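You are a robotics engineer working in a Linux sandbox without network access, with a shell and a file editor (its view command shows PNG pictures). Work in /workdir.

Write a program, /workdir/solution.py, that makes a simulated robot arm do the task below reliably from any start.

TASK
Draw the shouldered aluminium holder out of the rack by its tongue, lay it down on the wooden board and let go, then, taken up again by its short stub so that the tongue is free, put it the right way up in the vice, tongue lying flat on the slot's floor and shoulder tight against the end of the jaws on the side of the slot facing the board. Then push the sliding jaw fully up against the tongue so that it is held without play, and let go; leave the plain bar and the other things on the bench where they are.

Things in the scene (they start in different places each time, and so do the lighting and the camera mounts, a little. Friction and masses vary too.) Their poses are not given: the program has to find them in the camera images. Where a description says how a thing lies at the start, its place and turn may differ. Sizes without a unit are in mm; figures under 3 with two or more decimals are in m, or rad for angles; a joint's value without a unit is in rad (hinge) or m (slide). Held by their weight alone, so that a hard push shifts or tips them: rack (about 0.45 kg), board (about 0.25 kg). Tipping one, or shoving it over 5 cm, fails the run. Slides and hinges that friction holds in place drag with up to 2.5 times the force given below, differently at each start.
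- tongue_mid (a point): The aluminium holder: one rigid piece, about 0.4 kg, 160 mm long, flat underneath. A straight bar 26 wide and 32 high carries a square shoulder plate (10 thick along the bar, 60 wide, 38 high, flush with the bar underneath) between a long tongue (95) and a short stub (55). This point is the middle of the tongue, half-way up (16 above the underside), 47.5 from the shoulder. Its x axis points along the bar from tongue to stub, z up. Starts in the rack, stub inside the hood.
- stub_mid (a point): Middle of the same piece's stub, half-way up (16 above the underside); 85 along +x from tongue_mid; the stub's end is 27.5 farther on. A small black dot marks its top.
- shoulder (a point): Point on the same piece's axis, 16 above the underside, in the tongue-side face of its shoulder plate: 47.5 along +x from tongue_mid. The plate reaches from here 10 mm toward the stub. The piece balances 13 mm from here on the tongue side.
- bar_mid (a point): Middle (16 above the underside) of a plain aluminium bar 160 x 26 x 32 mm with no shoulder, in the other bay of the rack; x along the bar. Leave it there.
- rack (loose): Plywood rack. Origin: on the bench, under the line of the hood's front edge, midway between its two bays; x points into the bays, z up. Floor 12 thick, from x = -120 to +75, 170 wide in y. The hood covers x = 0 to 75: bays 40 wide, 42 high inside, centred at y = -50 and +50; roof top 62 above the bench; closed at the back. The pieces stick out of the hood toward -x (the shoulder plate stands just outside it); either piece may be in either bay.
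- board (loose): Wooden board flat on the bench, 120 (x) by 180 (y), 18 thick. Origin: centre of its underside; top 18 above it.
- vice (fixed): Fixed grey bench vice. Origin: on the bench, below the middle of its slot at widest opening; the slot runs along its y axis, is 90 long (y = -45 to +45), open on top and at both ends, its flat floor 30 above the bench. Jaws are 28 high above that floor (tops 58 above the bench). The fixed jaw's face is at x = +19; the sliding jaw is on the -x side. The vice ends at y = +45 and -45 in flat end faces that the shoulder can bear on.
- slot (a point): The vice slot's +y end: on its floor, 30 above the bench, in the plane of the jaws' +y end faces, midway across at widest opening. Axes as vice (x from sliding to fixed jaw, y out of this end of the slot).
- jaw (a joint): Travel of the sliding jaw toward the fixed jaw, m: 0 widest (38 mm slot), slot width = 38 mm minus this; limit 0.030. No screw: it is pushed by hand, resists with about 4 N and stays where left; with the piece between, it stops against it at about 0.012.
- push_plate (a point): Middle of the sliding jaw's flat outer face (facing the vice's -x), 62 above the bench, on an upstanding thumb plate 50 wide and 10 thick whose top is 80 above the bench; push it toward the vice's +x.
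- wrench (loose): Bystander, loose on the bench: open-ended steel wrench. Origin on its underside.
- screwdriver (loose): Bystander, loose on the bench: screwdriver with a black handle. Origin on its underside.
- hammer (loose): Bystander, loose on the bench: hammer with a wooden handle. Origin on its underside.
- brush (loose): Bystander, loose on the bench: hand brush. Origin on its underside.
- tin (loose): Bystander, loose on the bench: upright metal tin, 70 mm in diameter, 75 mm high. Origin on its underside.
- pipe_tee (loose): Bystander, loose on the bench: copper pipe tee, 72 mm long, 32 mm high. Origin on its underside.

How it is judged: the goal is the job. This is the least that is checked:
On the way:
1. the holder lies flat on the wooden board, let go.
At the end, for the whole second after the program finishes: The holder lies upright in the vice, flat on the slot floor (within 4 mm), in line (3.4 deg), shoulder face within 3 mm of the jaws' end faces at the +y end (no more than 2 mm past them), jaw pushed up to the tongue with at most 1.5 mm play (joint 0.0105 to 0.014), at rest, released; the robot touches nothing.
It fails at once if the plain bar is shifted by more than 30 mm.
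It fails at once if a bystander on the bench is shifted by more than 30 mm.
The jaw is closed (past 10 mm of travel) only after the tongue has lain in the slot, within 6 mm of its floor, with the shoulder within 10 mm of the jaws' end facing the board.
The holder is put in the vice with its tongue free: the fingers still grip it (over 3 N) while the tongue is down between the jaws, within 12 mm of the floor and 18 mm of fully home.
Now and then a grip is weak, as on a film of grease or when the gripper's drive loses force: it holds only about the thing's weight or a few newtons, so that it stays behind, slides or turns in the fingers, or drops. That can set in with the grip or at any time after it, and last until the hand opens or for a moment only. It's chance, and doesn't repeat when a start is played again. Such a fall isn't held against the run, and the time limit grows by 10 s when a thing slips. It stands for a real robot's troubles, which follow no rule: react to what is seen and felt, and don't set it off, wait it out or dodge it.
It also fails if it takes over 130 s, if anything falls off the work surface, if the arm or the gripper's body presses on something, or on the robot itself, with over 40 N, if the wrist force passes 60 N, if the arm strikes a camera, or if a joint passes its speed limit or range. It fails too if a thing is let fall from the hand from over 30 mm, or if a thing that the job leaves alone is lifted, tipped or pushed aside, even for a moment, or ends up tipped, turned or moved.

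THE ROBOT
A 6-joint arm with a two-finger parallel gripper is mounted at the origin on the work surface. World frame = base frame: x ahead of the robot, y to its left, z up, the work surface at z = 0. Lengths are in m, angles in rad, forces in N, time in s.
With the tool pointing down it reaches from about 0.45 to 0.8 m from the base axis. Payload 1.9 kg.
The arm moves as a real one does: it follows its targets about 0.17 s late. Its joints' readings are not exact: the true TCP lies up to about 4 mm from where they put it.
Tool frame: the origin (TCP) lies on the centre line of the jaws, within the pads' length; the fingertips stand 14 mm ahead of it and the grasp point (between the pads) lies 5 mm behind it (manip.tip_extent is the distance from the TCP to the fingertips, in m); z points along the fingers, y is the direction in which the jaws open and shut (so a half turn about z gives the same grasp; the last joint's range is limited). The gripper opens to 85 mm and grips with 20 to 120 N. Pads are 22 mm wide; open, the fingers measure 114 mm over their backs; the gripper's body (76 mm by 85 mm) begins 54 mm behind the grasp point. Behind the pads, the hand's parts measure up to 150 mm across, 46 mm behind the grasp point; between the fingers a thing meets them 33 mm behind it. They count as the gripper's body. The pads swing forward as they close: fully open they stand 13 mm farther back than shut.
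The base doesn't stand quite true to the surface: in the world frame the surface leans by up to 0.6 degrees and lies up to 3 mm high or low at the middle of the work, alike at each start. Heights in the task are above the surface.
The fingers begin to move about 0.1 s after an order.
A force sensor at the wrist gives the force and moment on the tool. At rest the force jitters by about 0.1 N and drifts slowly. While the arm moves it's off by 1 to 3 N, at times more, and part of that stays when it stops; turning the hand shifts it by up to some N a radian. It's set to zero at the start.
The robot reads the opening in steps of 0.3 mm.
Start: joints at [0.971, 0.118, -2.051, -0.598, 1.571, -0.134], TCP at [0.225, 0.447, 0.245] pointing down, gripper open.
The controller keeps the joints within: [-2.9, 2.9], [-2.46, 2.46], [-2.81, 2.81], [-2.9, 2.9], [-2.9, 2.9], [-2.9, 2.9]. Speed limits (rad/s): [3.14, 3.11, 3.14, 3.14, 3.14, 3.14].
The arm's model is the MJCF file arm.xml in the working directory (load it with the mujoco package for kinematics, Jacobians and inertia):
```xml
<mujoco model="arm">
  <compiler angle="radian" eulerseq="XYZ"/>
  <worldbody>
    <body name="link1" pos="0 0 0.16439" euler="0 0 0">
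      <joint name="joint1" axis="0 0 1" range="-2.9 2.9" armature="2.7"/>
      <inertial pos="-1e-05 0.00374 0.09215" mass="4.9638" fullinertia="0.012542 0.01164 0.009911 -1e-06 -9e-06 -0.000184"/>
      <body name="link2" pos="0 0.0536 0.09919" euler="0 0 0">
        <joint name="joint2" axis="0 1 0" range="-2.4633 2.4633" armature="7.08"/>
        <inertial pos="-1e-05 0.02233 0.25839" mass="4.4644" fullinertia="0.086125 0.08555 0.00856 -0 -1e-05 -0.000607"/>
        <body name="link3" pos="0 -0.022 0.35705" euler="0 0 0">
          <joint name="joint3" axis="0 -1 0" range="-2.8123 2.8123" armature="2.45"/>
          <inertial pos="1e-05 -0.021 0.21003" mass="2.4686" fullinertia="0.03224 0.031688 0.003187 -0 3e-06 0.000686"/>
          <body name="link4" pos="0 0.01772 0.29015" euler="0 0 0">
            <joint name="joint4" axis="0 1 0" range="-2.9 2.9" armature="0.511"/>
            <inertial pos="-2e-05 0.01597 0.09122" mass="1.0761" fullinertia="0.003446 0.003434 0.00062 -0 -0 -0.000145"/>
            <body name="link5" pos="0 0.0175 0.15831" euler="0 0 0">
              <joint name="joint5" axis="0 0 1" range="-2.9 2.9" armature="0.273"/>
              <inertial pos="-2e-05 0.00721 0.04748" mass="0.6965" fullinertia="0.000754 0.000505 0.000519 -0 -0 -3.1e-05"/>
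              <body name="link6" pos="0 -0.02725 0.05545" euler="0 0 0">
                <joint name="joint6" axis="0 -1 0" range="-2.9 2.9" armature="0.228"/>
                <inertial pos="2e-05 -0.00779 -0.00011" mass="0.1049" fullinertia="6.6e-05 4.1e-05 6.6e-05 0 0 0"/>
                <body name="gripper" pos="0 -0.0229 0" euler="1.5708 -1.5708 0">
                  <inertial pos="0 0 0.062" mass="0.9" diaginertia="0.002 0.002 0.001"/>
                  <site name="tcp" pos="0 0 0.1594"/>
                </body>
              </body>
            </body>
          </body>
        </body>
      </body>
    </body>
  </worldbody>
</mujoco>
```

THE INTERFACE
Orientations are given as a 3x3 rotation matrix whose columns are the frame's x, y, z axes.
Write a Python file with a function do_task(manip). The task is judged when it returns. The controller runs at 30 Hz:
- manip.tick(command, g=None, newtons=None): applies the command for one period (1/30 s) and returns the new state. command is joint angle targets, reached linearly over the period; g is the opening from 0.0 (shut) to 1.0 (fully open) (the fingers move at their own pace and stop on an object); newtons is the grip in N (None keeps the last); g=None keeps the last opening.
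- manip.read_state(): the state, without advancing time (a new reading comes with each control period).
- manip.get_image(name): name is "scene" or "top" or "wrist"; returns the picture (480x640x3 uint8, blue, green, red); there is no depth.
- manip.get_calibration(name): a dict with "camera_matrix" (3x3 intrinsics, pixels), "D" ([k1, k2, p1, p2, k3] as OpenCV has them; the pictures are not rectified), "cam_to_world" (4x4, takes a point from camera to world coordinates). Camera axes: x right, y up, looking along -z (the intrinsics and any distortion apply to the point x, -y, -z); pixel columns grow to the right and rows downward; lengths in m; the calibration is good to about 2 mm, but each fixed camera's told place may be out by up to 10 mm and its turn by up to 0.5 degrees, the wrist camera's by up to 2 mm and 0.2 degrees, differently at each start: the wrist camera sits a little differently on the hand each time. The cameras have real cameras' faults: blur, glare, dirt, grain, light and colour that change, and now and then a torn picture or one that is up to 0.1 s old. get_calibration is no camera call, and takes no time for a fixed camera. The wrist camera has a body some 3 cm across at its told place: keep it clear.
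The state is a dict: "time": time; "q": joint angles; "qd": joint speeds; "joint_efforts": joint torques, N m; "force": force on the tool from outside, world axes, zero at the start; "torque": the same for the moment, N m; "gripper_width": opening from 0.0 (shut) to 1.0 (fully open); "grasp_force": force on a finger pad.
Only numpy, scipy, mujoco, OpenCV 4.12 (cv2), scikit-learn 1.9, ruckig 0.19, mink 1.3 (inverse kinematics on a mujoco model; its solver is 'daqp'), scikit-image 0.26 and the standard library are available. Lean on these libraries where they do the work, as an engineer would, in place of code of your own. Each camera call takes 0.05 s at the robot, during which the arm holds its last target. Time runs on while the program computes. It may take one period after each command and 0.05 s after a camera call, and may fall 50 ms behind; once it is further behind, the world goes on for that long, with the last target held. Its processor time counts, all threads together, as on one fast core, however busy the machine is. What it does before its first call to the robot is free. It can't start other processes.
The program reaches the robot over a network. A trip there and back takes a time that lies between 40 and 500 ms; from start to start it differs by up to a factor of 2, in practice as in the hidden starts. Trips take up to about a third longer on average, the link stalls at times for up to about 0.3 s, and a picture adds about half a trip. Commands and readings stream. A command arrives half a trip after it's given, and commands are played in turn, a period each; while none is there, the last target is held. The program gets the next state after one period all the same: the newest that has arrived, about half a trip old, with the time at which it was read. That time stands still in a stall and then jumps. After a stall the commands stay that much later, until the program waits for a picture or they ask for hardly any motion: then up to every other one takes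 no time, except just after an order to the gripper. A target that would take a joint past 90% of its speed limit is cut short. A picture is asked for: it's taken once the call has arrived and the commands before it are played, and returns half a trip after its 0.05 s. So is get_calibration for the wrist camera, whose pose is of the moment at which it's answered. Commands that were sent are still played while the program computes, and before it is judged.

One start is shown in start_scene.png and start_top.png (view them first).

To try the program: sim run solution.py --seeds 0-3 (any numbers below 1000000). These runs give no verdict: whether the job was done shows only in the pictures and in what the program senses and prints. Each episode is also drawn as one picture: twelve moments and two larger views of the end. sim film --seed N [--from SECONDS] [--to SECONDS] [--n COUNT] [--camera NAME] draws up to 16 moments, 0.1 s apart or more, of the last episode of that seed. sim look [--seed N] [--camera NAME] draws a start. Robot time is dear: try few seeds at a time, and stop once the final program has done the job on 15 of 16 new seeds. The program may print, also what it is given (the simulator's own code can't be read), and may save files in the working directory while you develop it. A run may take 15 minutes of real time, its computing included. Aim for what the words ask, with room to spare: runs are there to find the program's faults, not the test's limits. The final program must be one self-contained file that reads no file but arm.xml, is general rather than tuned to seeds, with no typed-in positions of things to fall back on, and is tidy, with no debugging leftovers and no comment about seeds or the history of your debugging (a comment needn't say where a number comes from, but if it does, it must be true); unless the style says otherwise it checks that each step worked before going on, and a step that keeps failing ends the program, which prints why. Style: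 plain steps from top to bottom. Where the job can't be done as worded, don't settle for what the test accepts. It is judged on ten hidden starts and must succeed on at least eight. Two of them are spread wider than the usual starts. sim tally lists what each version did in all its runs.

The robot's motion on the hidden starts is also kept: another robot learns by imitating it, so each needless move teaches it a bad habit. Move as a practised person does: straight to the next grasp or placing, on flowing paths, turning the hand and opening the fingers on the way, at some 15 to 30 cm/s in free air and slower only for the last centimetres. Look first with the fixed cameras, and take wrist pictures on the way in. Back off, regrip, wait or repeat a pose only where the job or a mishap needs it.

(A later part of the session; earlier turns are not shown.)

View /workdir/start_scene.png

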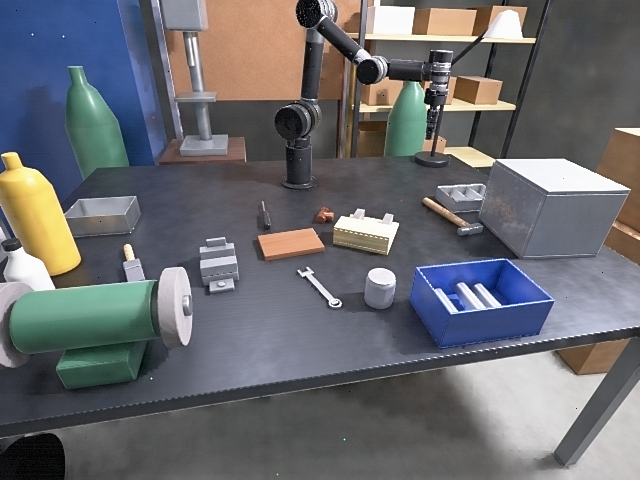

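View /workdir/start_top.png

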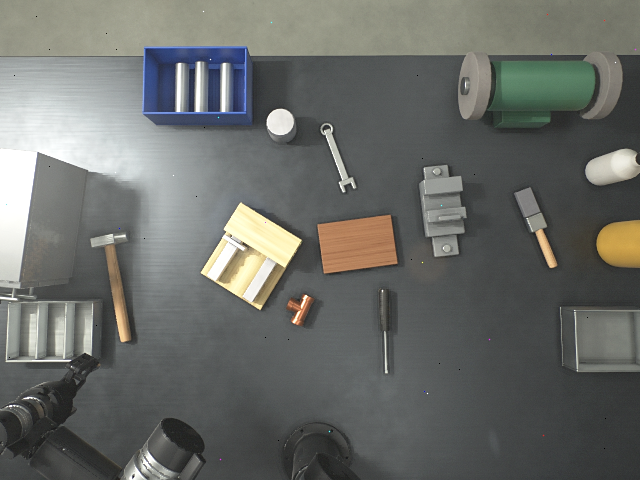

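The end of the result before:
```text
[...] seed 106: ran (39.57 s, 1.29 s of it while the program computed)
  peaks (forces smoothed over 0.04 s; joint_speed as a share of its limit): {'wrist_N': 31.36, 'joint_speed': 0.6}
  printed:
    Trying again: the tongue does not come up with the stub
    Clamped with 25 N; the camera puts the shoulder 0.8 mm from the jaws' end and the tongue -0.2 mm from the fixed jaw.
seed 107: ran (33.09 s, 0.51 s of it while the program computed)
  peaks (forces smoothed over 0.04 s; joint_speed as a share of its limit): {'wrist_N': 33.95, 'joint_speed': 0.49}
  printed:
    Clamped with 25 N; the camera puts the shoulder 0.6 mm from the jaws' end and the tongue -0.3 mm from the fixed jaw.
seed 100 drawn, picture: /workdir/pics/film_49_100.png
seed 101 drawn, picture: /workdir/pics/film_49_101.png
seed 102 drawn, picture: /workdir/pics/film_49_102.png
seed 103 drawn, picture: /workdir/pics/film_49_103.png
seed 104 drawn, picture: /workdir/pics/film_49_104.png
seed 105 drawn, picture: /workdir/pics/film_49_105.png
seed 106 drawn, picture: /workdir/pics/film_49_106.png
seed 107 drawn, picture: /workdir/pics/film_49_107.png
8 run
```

```bash
cd /workdir; cat > ver.py <<'E'
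import sys,subprocess,cv2,numpy as np,glob
A=[];B=[]
for s in range(int(sys.argv[1]),int(sys.argv[2])+1):
    f=subprocess.run(['sim','look','--seed',str(s),'--camera','top'],capture_output=True,text=True).stdout.split()[-1]
    a=cv2.imread(f);F=cv2.imread(sorted(glob.glob(f'pics/film_*_{s}.png'))[-1]);b=cv2.resize(F[-450:,600:],(640,480))
    e=lambda i:(lambda g:np.clip(np.hypot(cv2.Sobel(g,-1,1,0),cv2.Sobel(g,-1,0,1))*2.2,0,255).astype(np.uint8))(cv2.GaussianBlur(i.mean(2).astype(np.float32),(0,0),.9))
    o=cv2.resize(np.dstack([e(b),e(b),e(a)])[70:380,80:580],None,fx=1.28,fy=1.28);cv2.putText(o,str(s),(5,20),0,.7,(0,255,255),2);A.append(o)
    w=cv2.resize(F[-450:,:600][:330,170:560],None,fx=1.25,fy=1.25);B.append(w)
while len(A)%3:A.append(A[0]*0)
cv2.imwrite('m.png',np.vstack([np.hstack(A[i:i+3]) for i in range(0,len(A),3)]))
cv2.imwrite('m2.png',np.vstack([np.hstack(B[i:i+4]) for i in range(0,len(B),4)]))
E
python ver.py 100 107
```

View /workdir/m.png

View /workdir/m2.png

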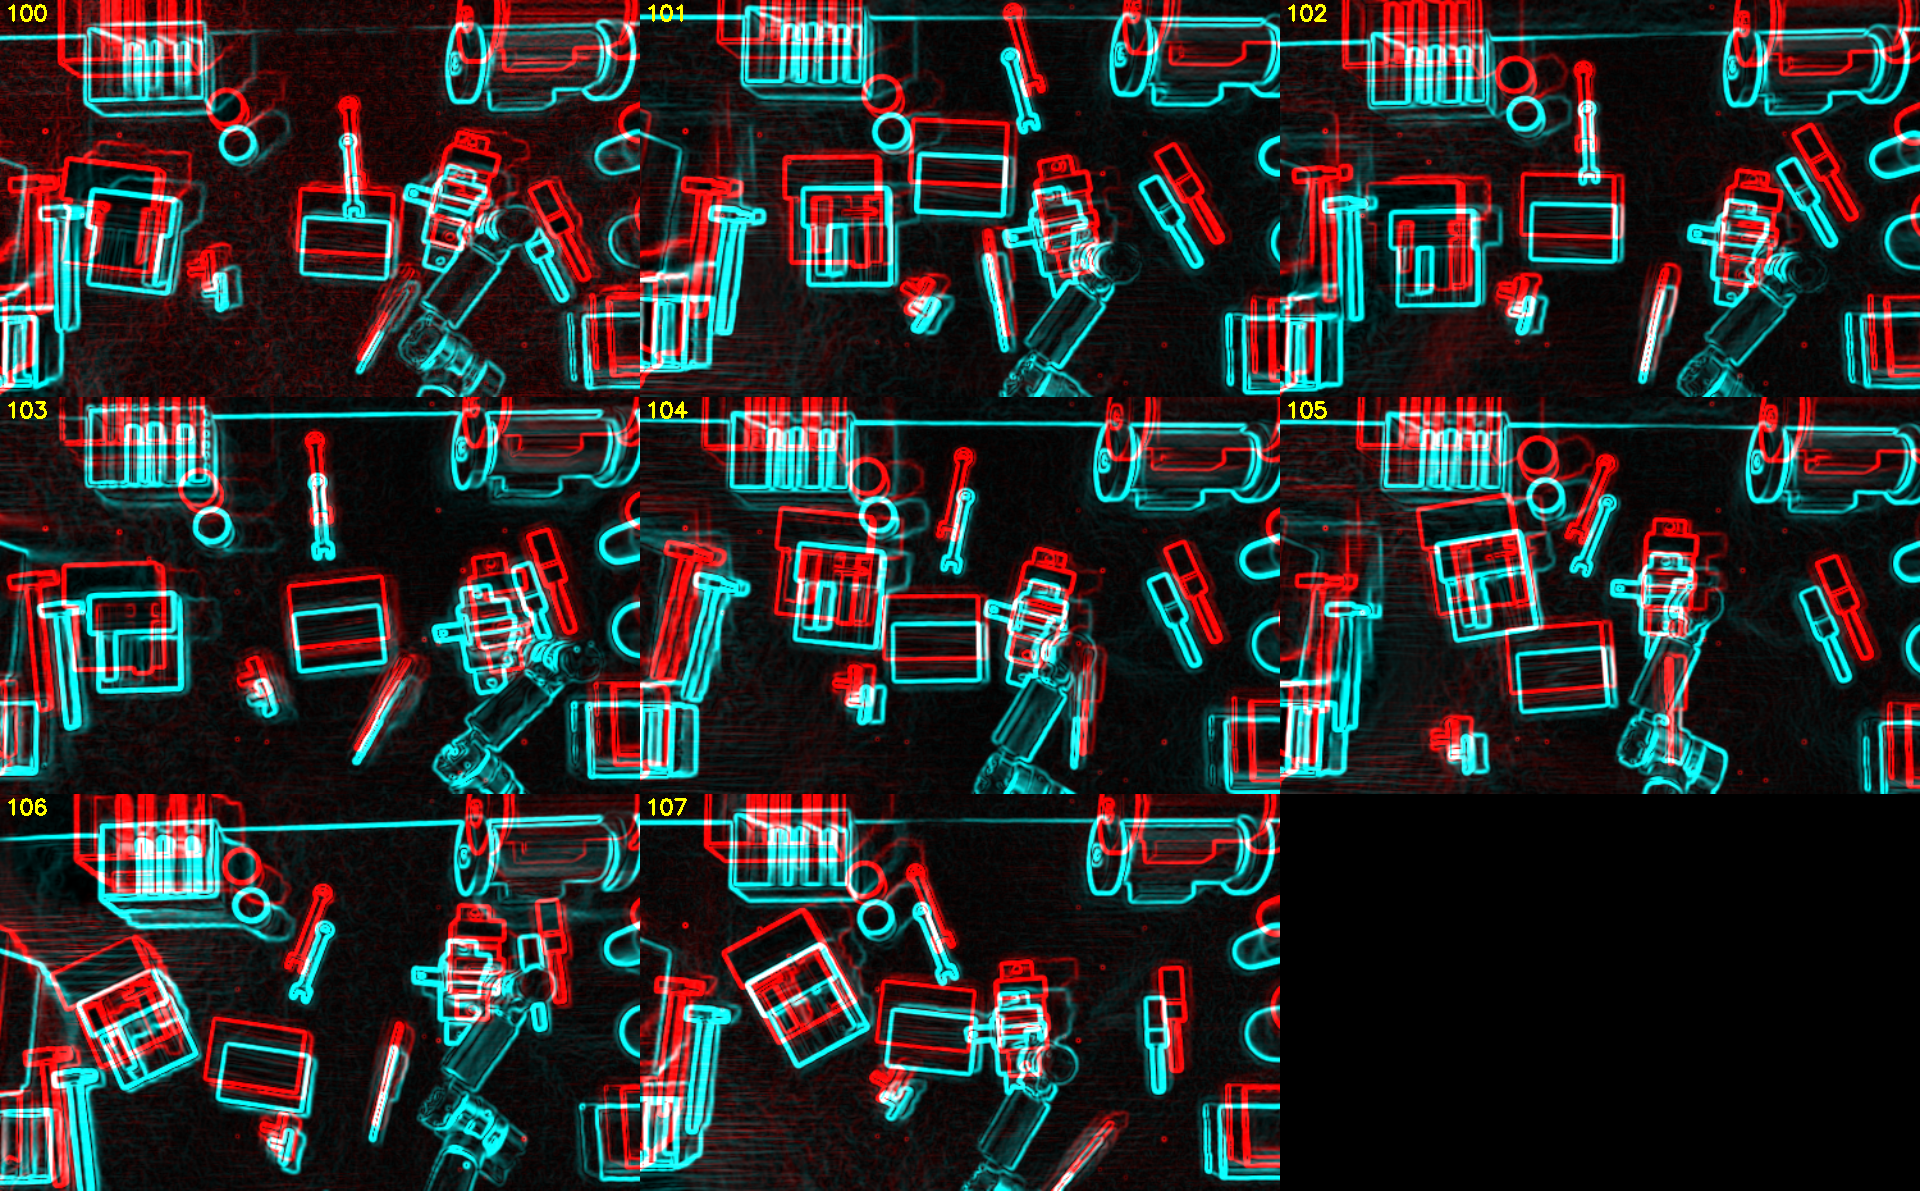

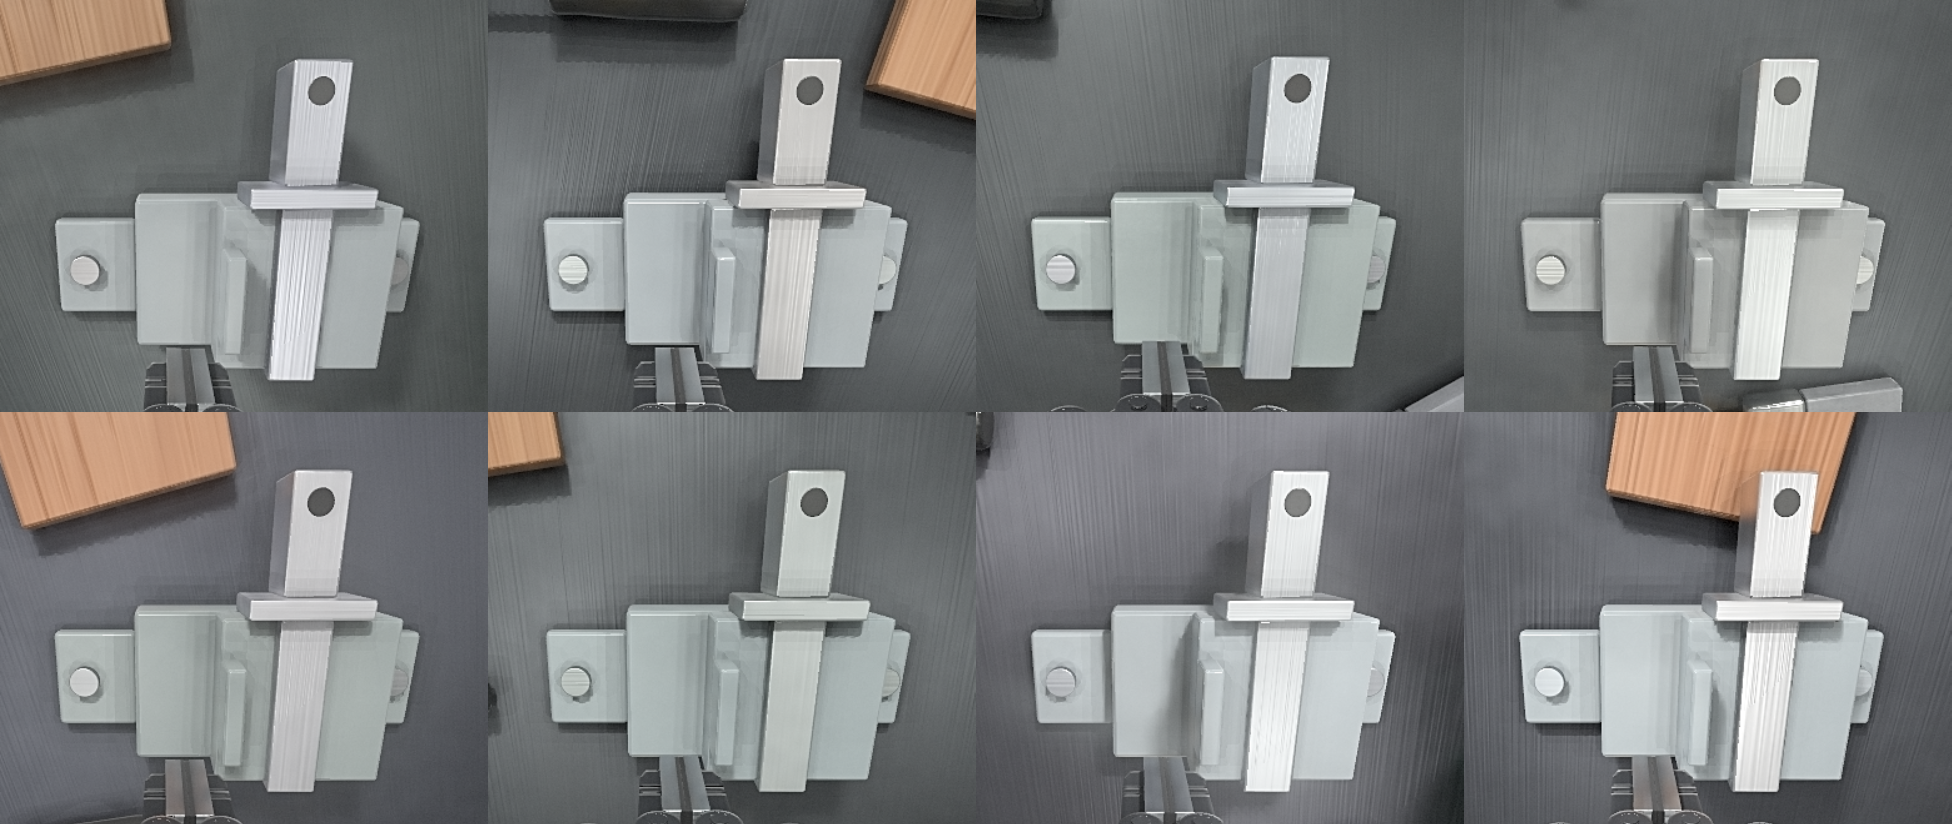

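```bash
cd /workdir; sim run solution.py --seeds 108-115 | grep -v -e drawn -e 'printed:'; f=$(sim film --seed 100 --n 2 --camera top | tail -1); echo $f; python -c "
import cv2;a=cv2.imread('$f'.split()[-1]);print(a.shape);cv2.imwrite('m.png',a)"
```

View /workdir/m.png

```text
seed 108: ran (31.51 s, 0.62 s of it while the program computed)
  peaks (forces smoothed over 0.04 s; joint_speed as a share of its limit): {'wrist_N': 31.06, 'joint_speed': 0.69}
    Clamped with 24 N; the camera puts the shoulder 0.9 mm from the jaws' end and the tongue 0.3 mm from the fixed jaw.
seed 109: ran (33.24 s, 0.53 s of it while the program computed)
  peaks (forces smoothed over 0.04 s; joint_speed as a share of its limit): {'wrist_N': 34.03, 'joint_speed': 0.62}
    Clamped with 28 N; the camera puts the shoulder 0.9 mm from the jaws' end and the tongue 0.1 mm from the fixed jaw.
seed 110: ran (32.86 s, 0.55 s of it while the program computed)
  peaks (forces smoothed over 0.04 s; joint_speed as a share of its limit): {'wrist_N': 34.83, 'joint_speed': 0.58}
    Clamped with 26 N; the camera puts the shoulder 0.8 mm from the jaws' end and the tongue -0.1 mm from the fixed jaw.
seed 111: ran (31.57 s, 0.49 s of it while the program computed)
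  peaks (forces smoothed over 0.04 s; joint_speed as a share of its limit): {'wrist_N': 29.02, 'joint_speed': 0.62}
    Clamped with 23 N; the camera puts the shoulder 0.8 mm from the jaws' end and the tongue -0.1 mm from the fixed jaw.
seed 112: ran (31.67 s, 0.56 s of it while the program computed)
  peaks (forces smoothed over 0.04 s; joint_speed as a share of its limit): {'wrist_N': 31.76, 'joint_speed': 0.65}
    Clamped with 26 N; the camera puts the shoulder 0.7 mm from the jaws' end and the tongue -0.2 mm from the fixed jaw.
seed 113: ran (34.41 s, 0.54 s of it while the program computed)
  peaks (forces smoothed over 0.04 s; joint_speed as a share of its limit): {'wrist_N': 35.8, 'joint_speed': 0.57}
    Clamped with 28 N; the camera puts the shoulder 1.0 mm from the jaws' end and the tongue -0.2 mm from the fixed jaw.
seed 114: ran (33.02 s, 0.57 s of it while the program computed)
  peaks (forces smoothed over 0.04 s; joint_speed as a share of its limit): {'wrist_N': 35.05, 'joint_speed': 0.58}
    Clamped with 26 N; the camera puts the shoulder 0.9 mm from the jaws' end and the tongue 0.0 mm from the fixed jaw.
seed 115: ran (33.3 s, 0.55 s of it while the program computed)
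  peaks (forces smoothed over 0.04 s; joint_speed as a share of its limit): {'wrist_N': 36.82, 'joint_speed': 0.58}
    Clamped with 29 N; the camera puts the shoulder 1.1 mm from the jaws' end and the tongue -0.2 mm from the fixed jaw.
8 run
picture: /workdir/pics/part_0_100.png
(450, 1200, 3)
```

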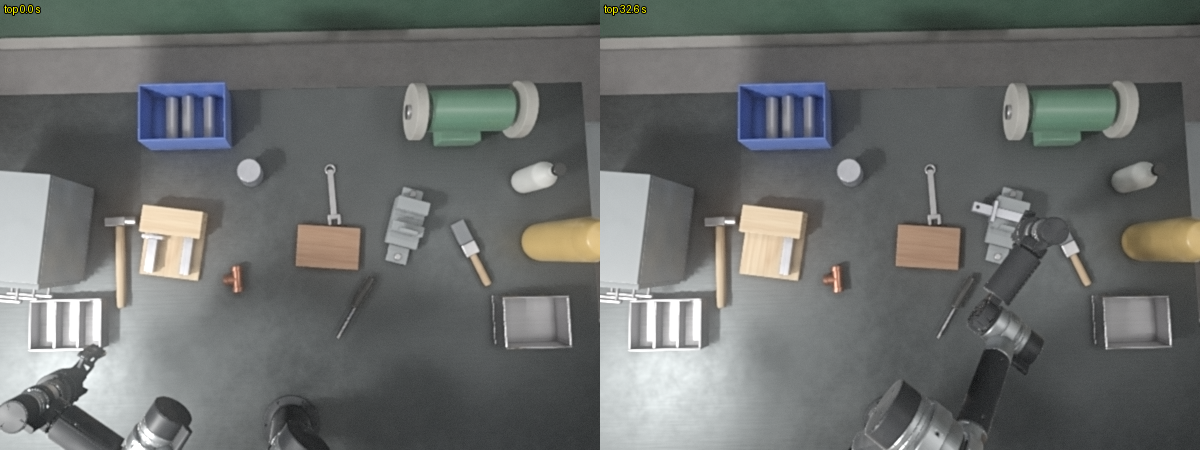

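```bash
cd /workdir; cat > ver.py <<'E'
import sys,subprocess,cv2,numpy as np,glob
A=[];B=[]
for s in range(100,116):
    f=subprocess.run(['sim','film','--seed',str(s),'--n','2','--camera','top'],capture_output=True,text=True).stdout.split()[-1]
    I=cv2.imread(f);a,b=I[:,:600],I[:,600:]
    e=lambda i:(lambda g:np.clip(np.hypot(cv2.Sobel(g,-1,1,0),cv2.Sobel(g,-1,0,1))*1.5,0,255).astype(np.uint8))(i.mean(2).astype(np.float32))
    o=cv2.resize(np.dstack([e(b),e(b),e(a)])[110:370,100:510],None,fx=1.2,fy=1.2);cv2.putText(o,str(s),(5,20),0,.7,(0,255,255),2);A.append(o)
    if s>107:F=cv2.imread(sorted(glob.glob(f'pics/film_*_{s}.png'))[-1]);B.append(cv2.resize(F[-450:,:600][:330,170:560],None,fx=1.25,fy=1.25))
for n,X in(('m.png',A),('m2.png',B)):cv2.imwrite(n,np.vstack([np.hstack(X[i:i+4]) for i in range(0,len(X),4)]))
E
python ver.py; sim film --seed 106 --from 14 --to 27 --n 12 --camera scene; sim tally
```

View /workdir/m.png

View /workdir/m2.png

```text
picture: /workdir/pics/part_17_106.png
versions 1-4: 5 runs
version 5, dev.py: 3 runs, on seeds 1-3; peak wrist force 21 N, highest fall 0 mm, largest shift of a thing to be left alone 581 mm
version 6, dev.py: 16 runs, on seeds 2-17; peak wrist force 1 N, highest fall 0 mm, largest shift of a thing to be left alone 0 mm
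version 7, dev.py: 4 runs, on seeds 1-4; peak wrist force 44 N, highest fall 1 mm, largest shift of a thing to be left alone 0 mm
version 8, dev.py: 6 runs, on seeds 2-7; peak wrist force 38 N, highest fall 2 mm, largest shift of a thing to be left alone 0 mm
version 9, dev_a.py: 1 runs, on seeds 11; peak wrist force 34 N, highest fall 6 mm, largest shift of a thing to be left alone 82 mm
version 10, dev_b.py: 1 runs, on seeds 13; peak wrist force 12 N, highest fall 44 mm, largest shift of a thing to be left alone 0 mm
version 11, dev_c.py: 1 runs, on seeds 18; peak wrist force 34 N, highest fall 0 mm, largest shift of a thing to be left alone 0 mm
version 12, dev_d.py: 1 runs, on seeds 17; peak wrist force 19 N, highest fall 42 mm, largest shift of a thing to be left alone 0 mm
version 13, dev_b.py: 1 runs, on seeds 13; peak wrist force 30 N, highest fall 52 mm, largest shift of a thing to be left alone 0 mm
version 14, dev_d.py: 1 runs, on seeds 17; peak wrist force 32 N, highest fall 0 mm, largest shift of a thing to be left alone 0 mm
version 15, dev_e.py: 1 runs, on seeds 9; peak wrist force 65 N, highest fall 51 mm, largest shift of a thing to be left alone 0 mm
version 16, solution.py as it stands: 16 runs, on seeds 100-115; peak wrist force 37 N, highest fall 0 mm, largest shift of a thing to be left alone 0 mm
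```

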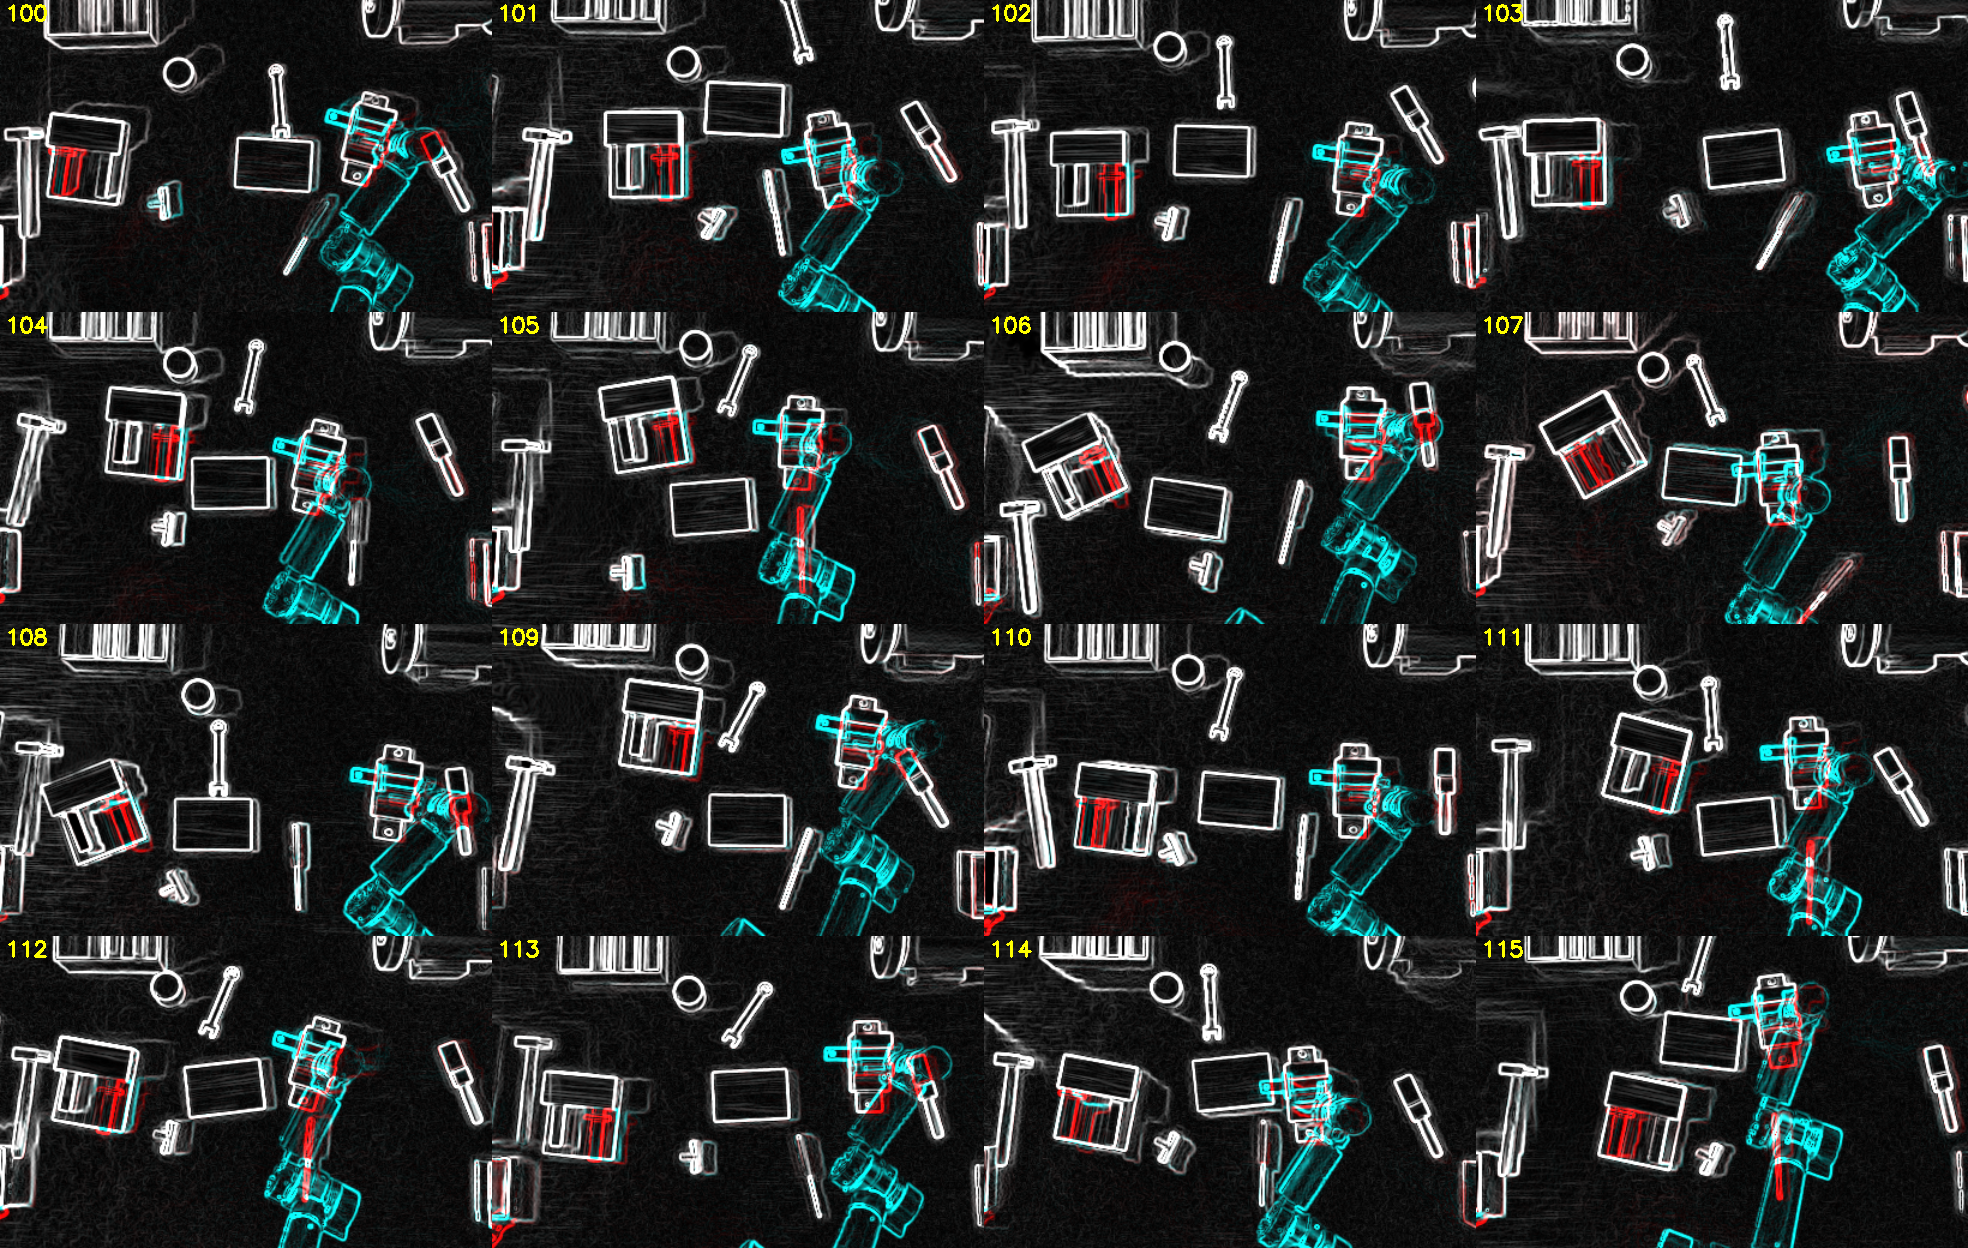

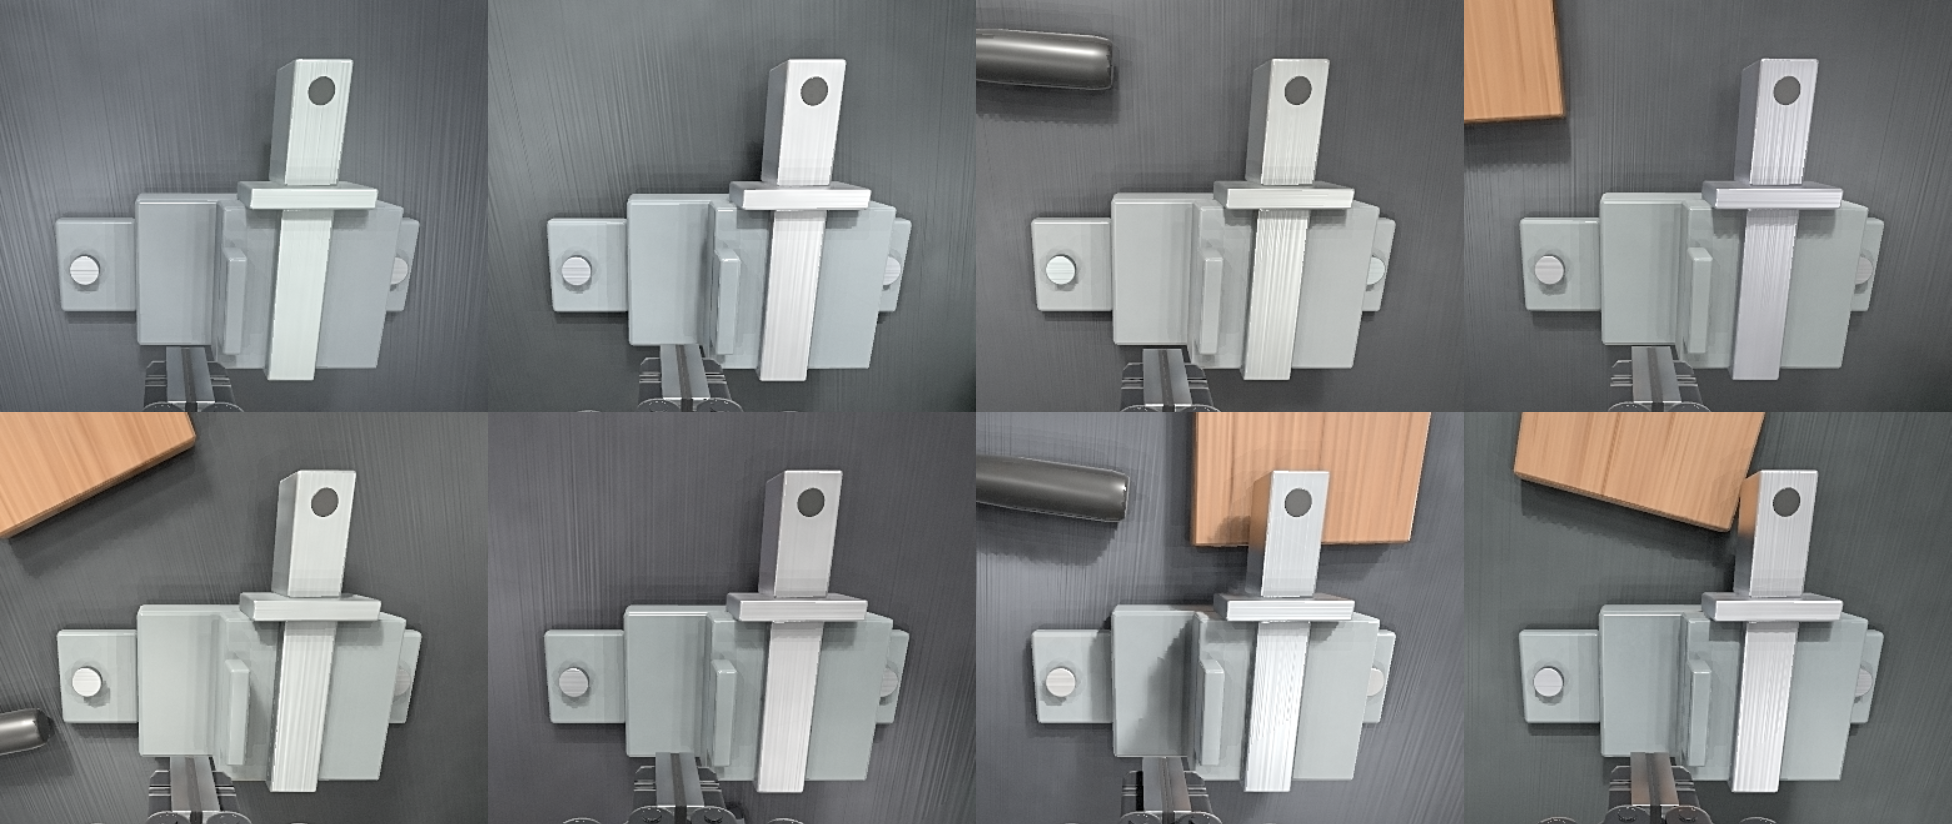

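View /workdir/pics/part_17_106.png

```bash
cd /workdir; sim film --seed 106 --from 14 --to 23 --n 16 --camera wrist; mkdir -p dev && mv data old rackset t*.py probe*.py dev*.py vis.py rest.py rec.py inj.py short.py show.py dbg.py multi.py lg.py pk.py ver.py m*.png dev/; rm -rf __pycache__; ls; grep -n -i -E 'seed|DEV|print' solution.py; cp $(ls -t pics/part_* | head -1) dev/last.png
```

View /workdir/dev/last.png

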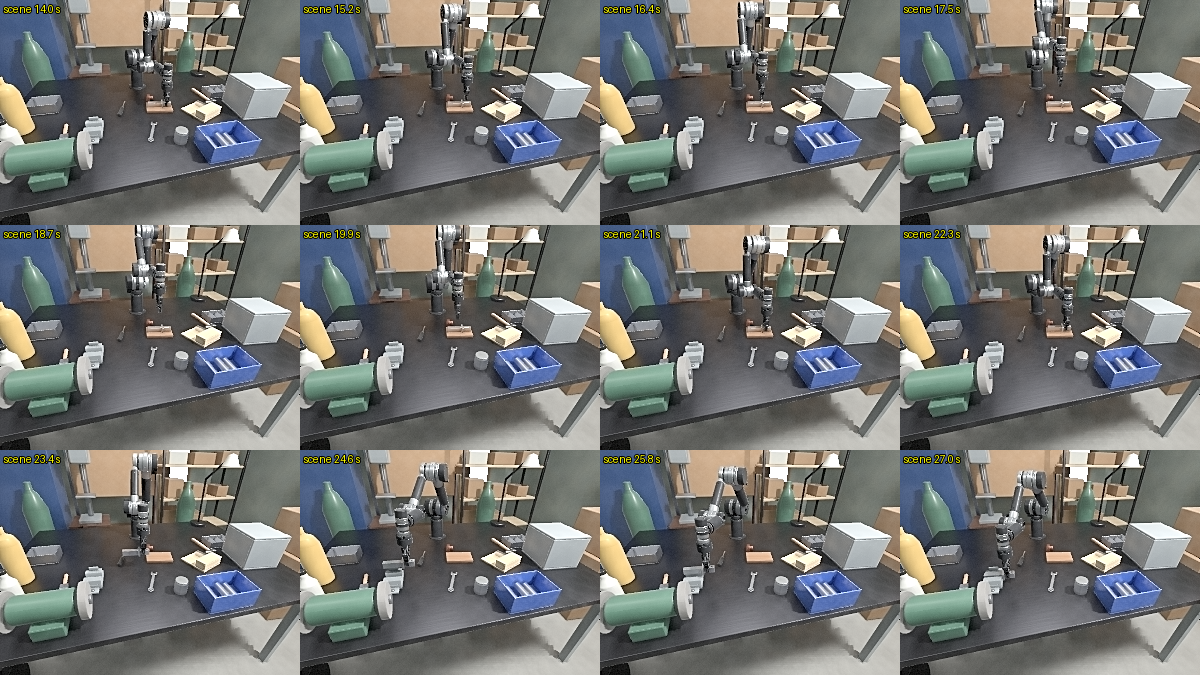

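```text
picture: /workdir/pics/part_18_106.png
arm.xml
dev
pics
solution.py
start_scene.png
start_top.png
668:            print(f"Clamped with {pressed:.0f} N; the camera puts the shoulder {gap / MM:.1f} mm from the jaws' end "
714:            print(f"Trying again: {mishap}")
729:        print("Stopped:", why)
```

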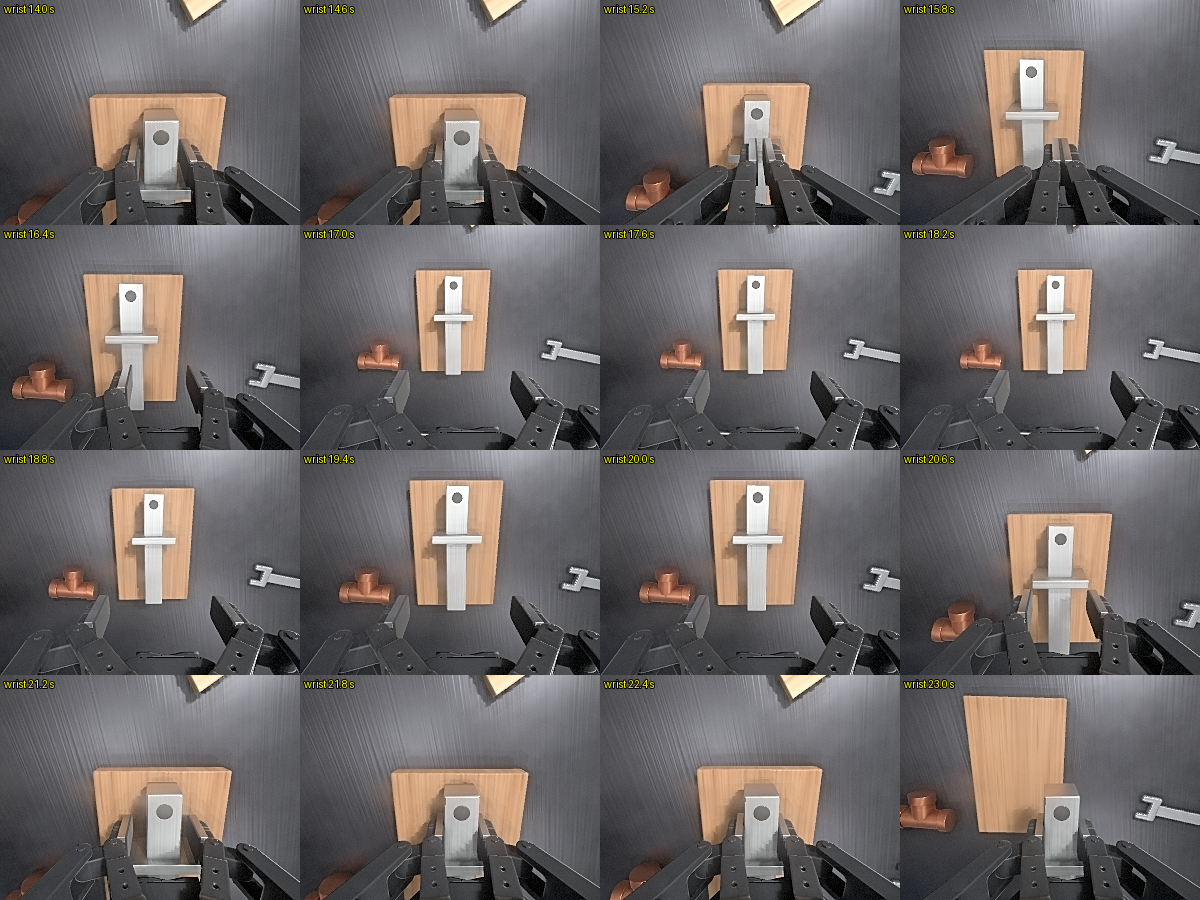

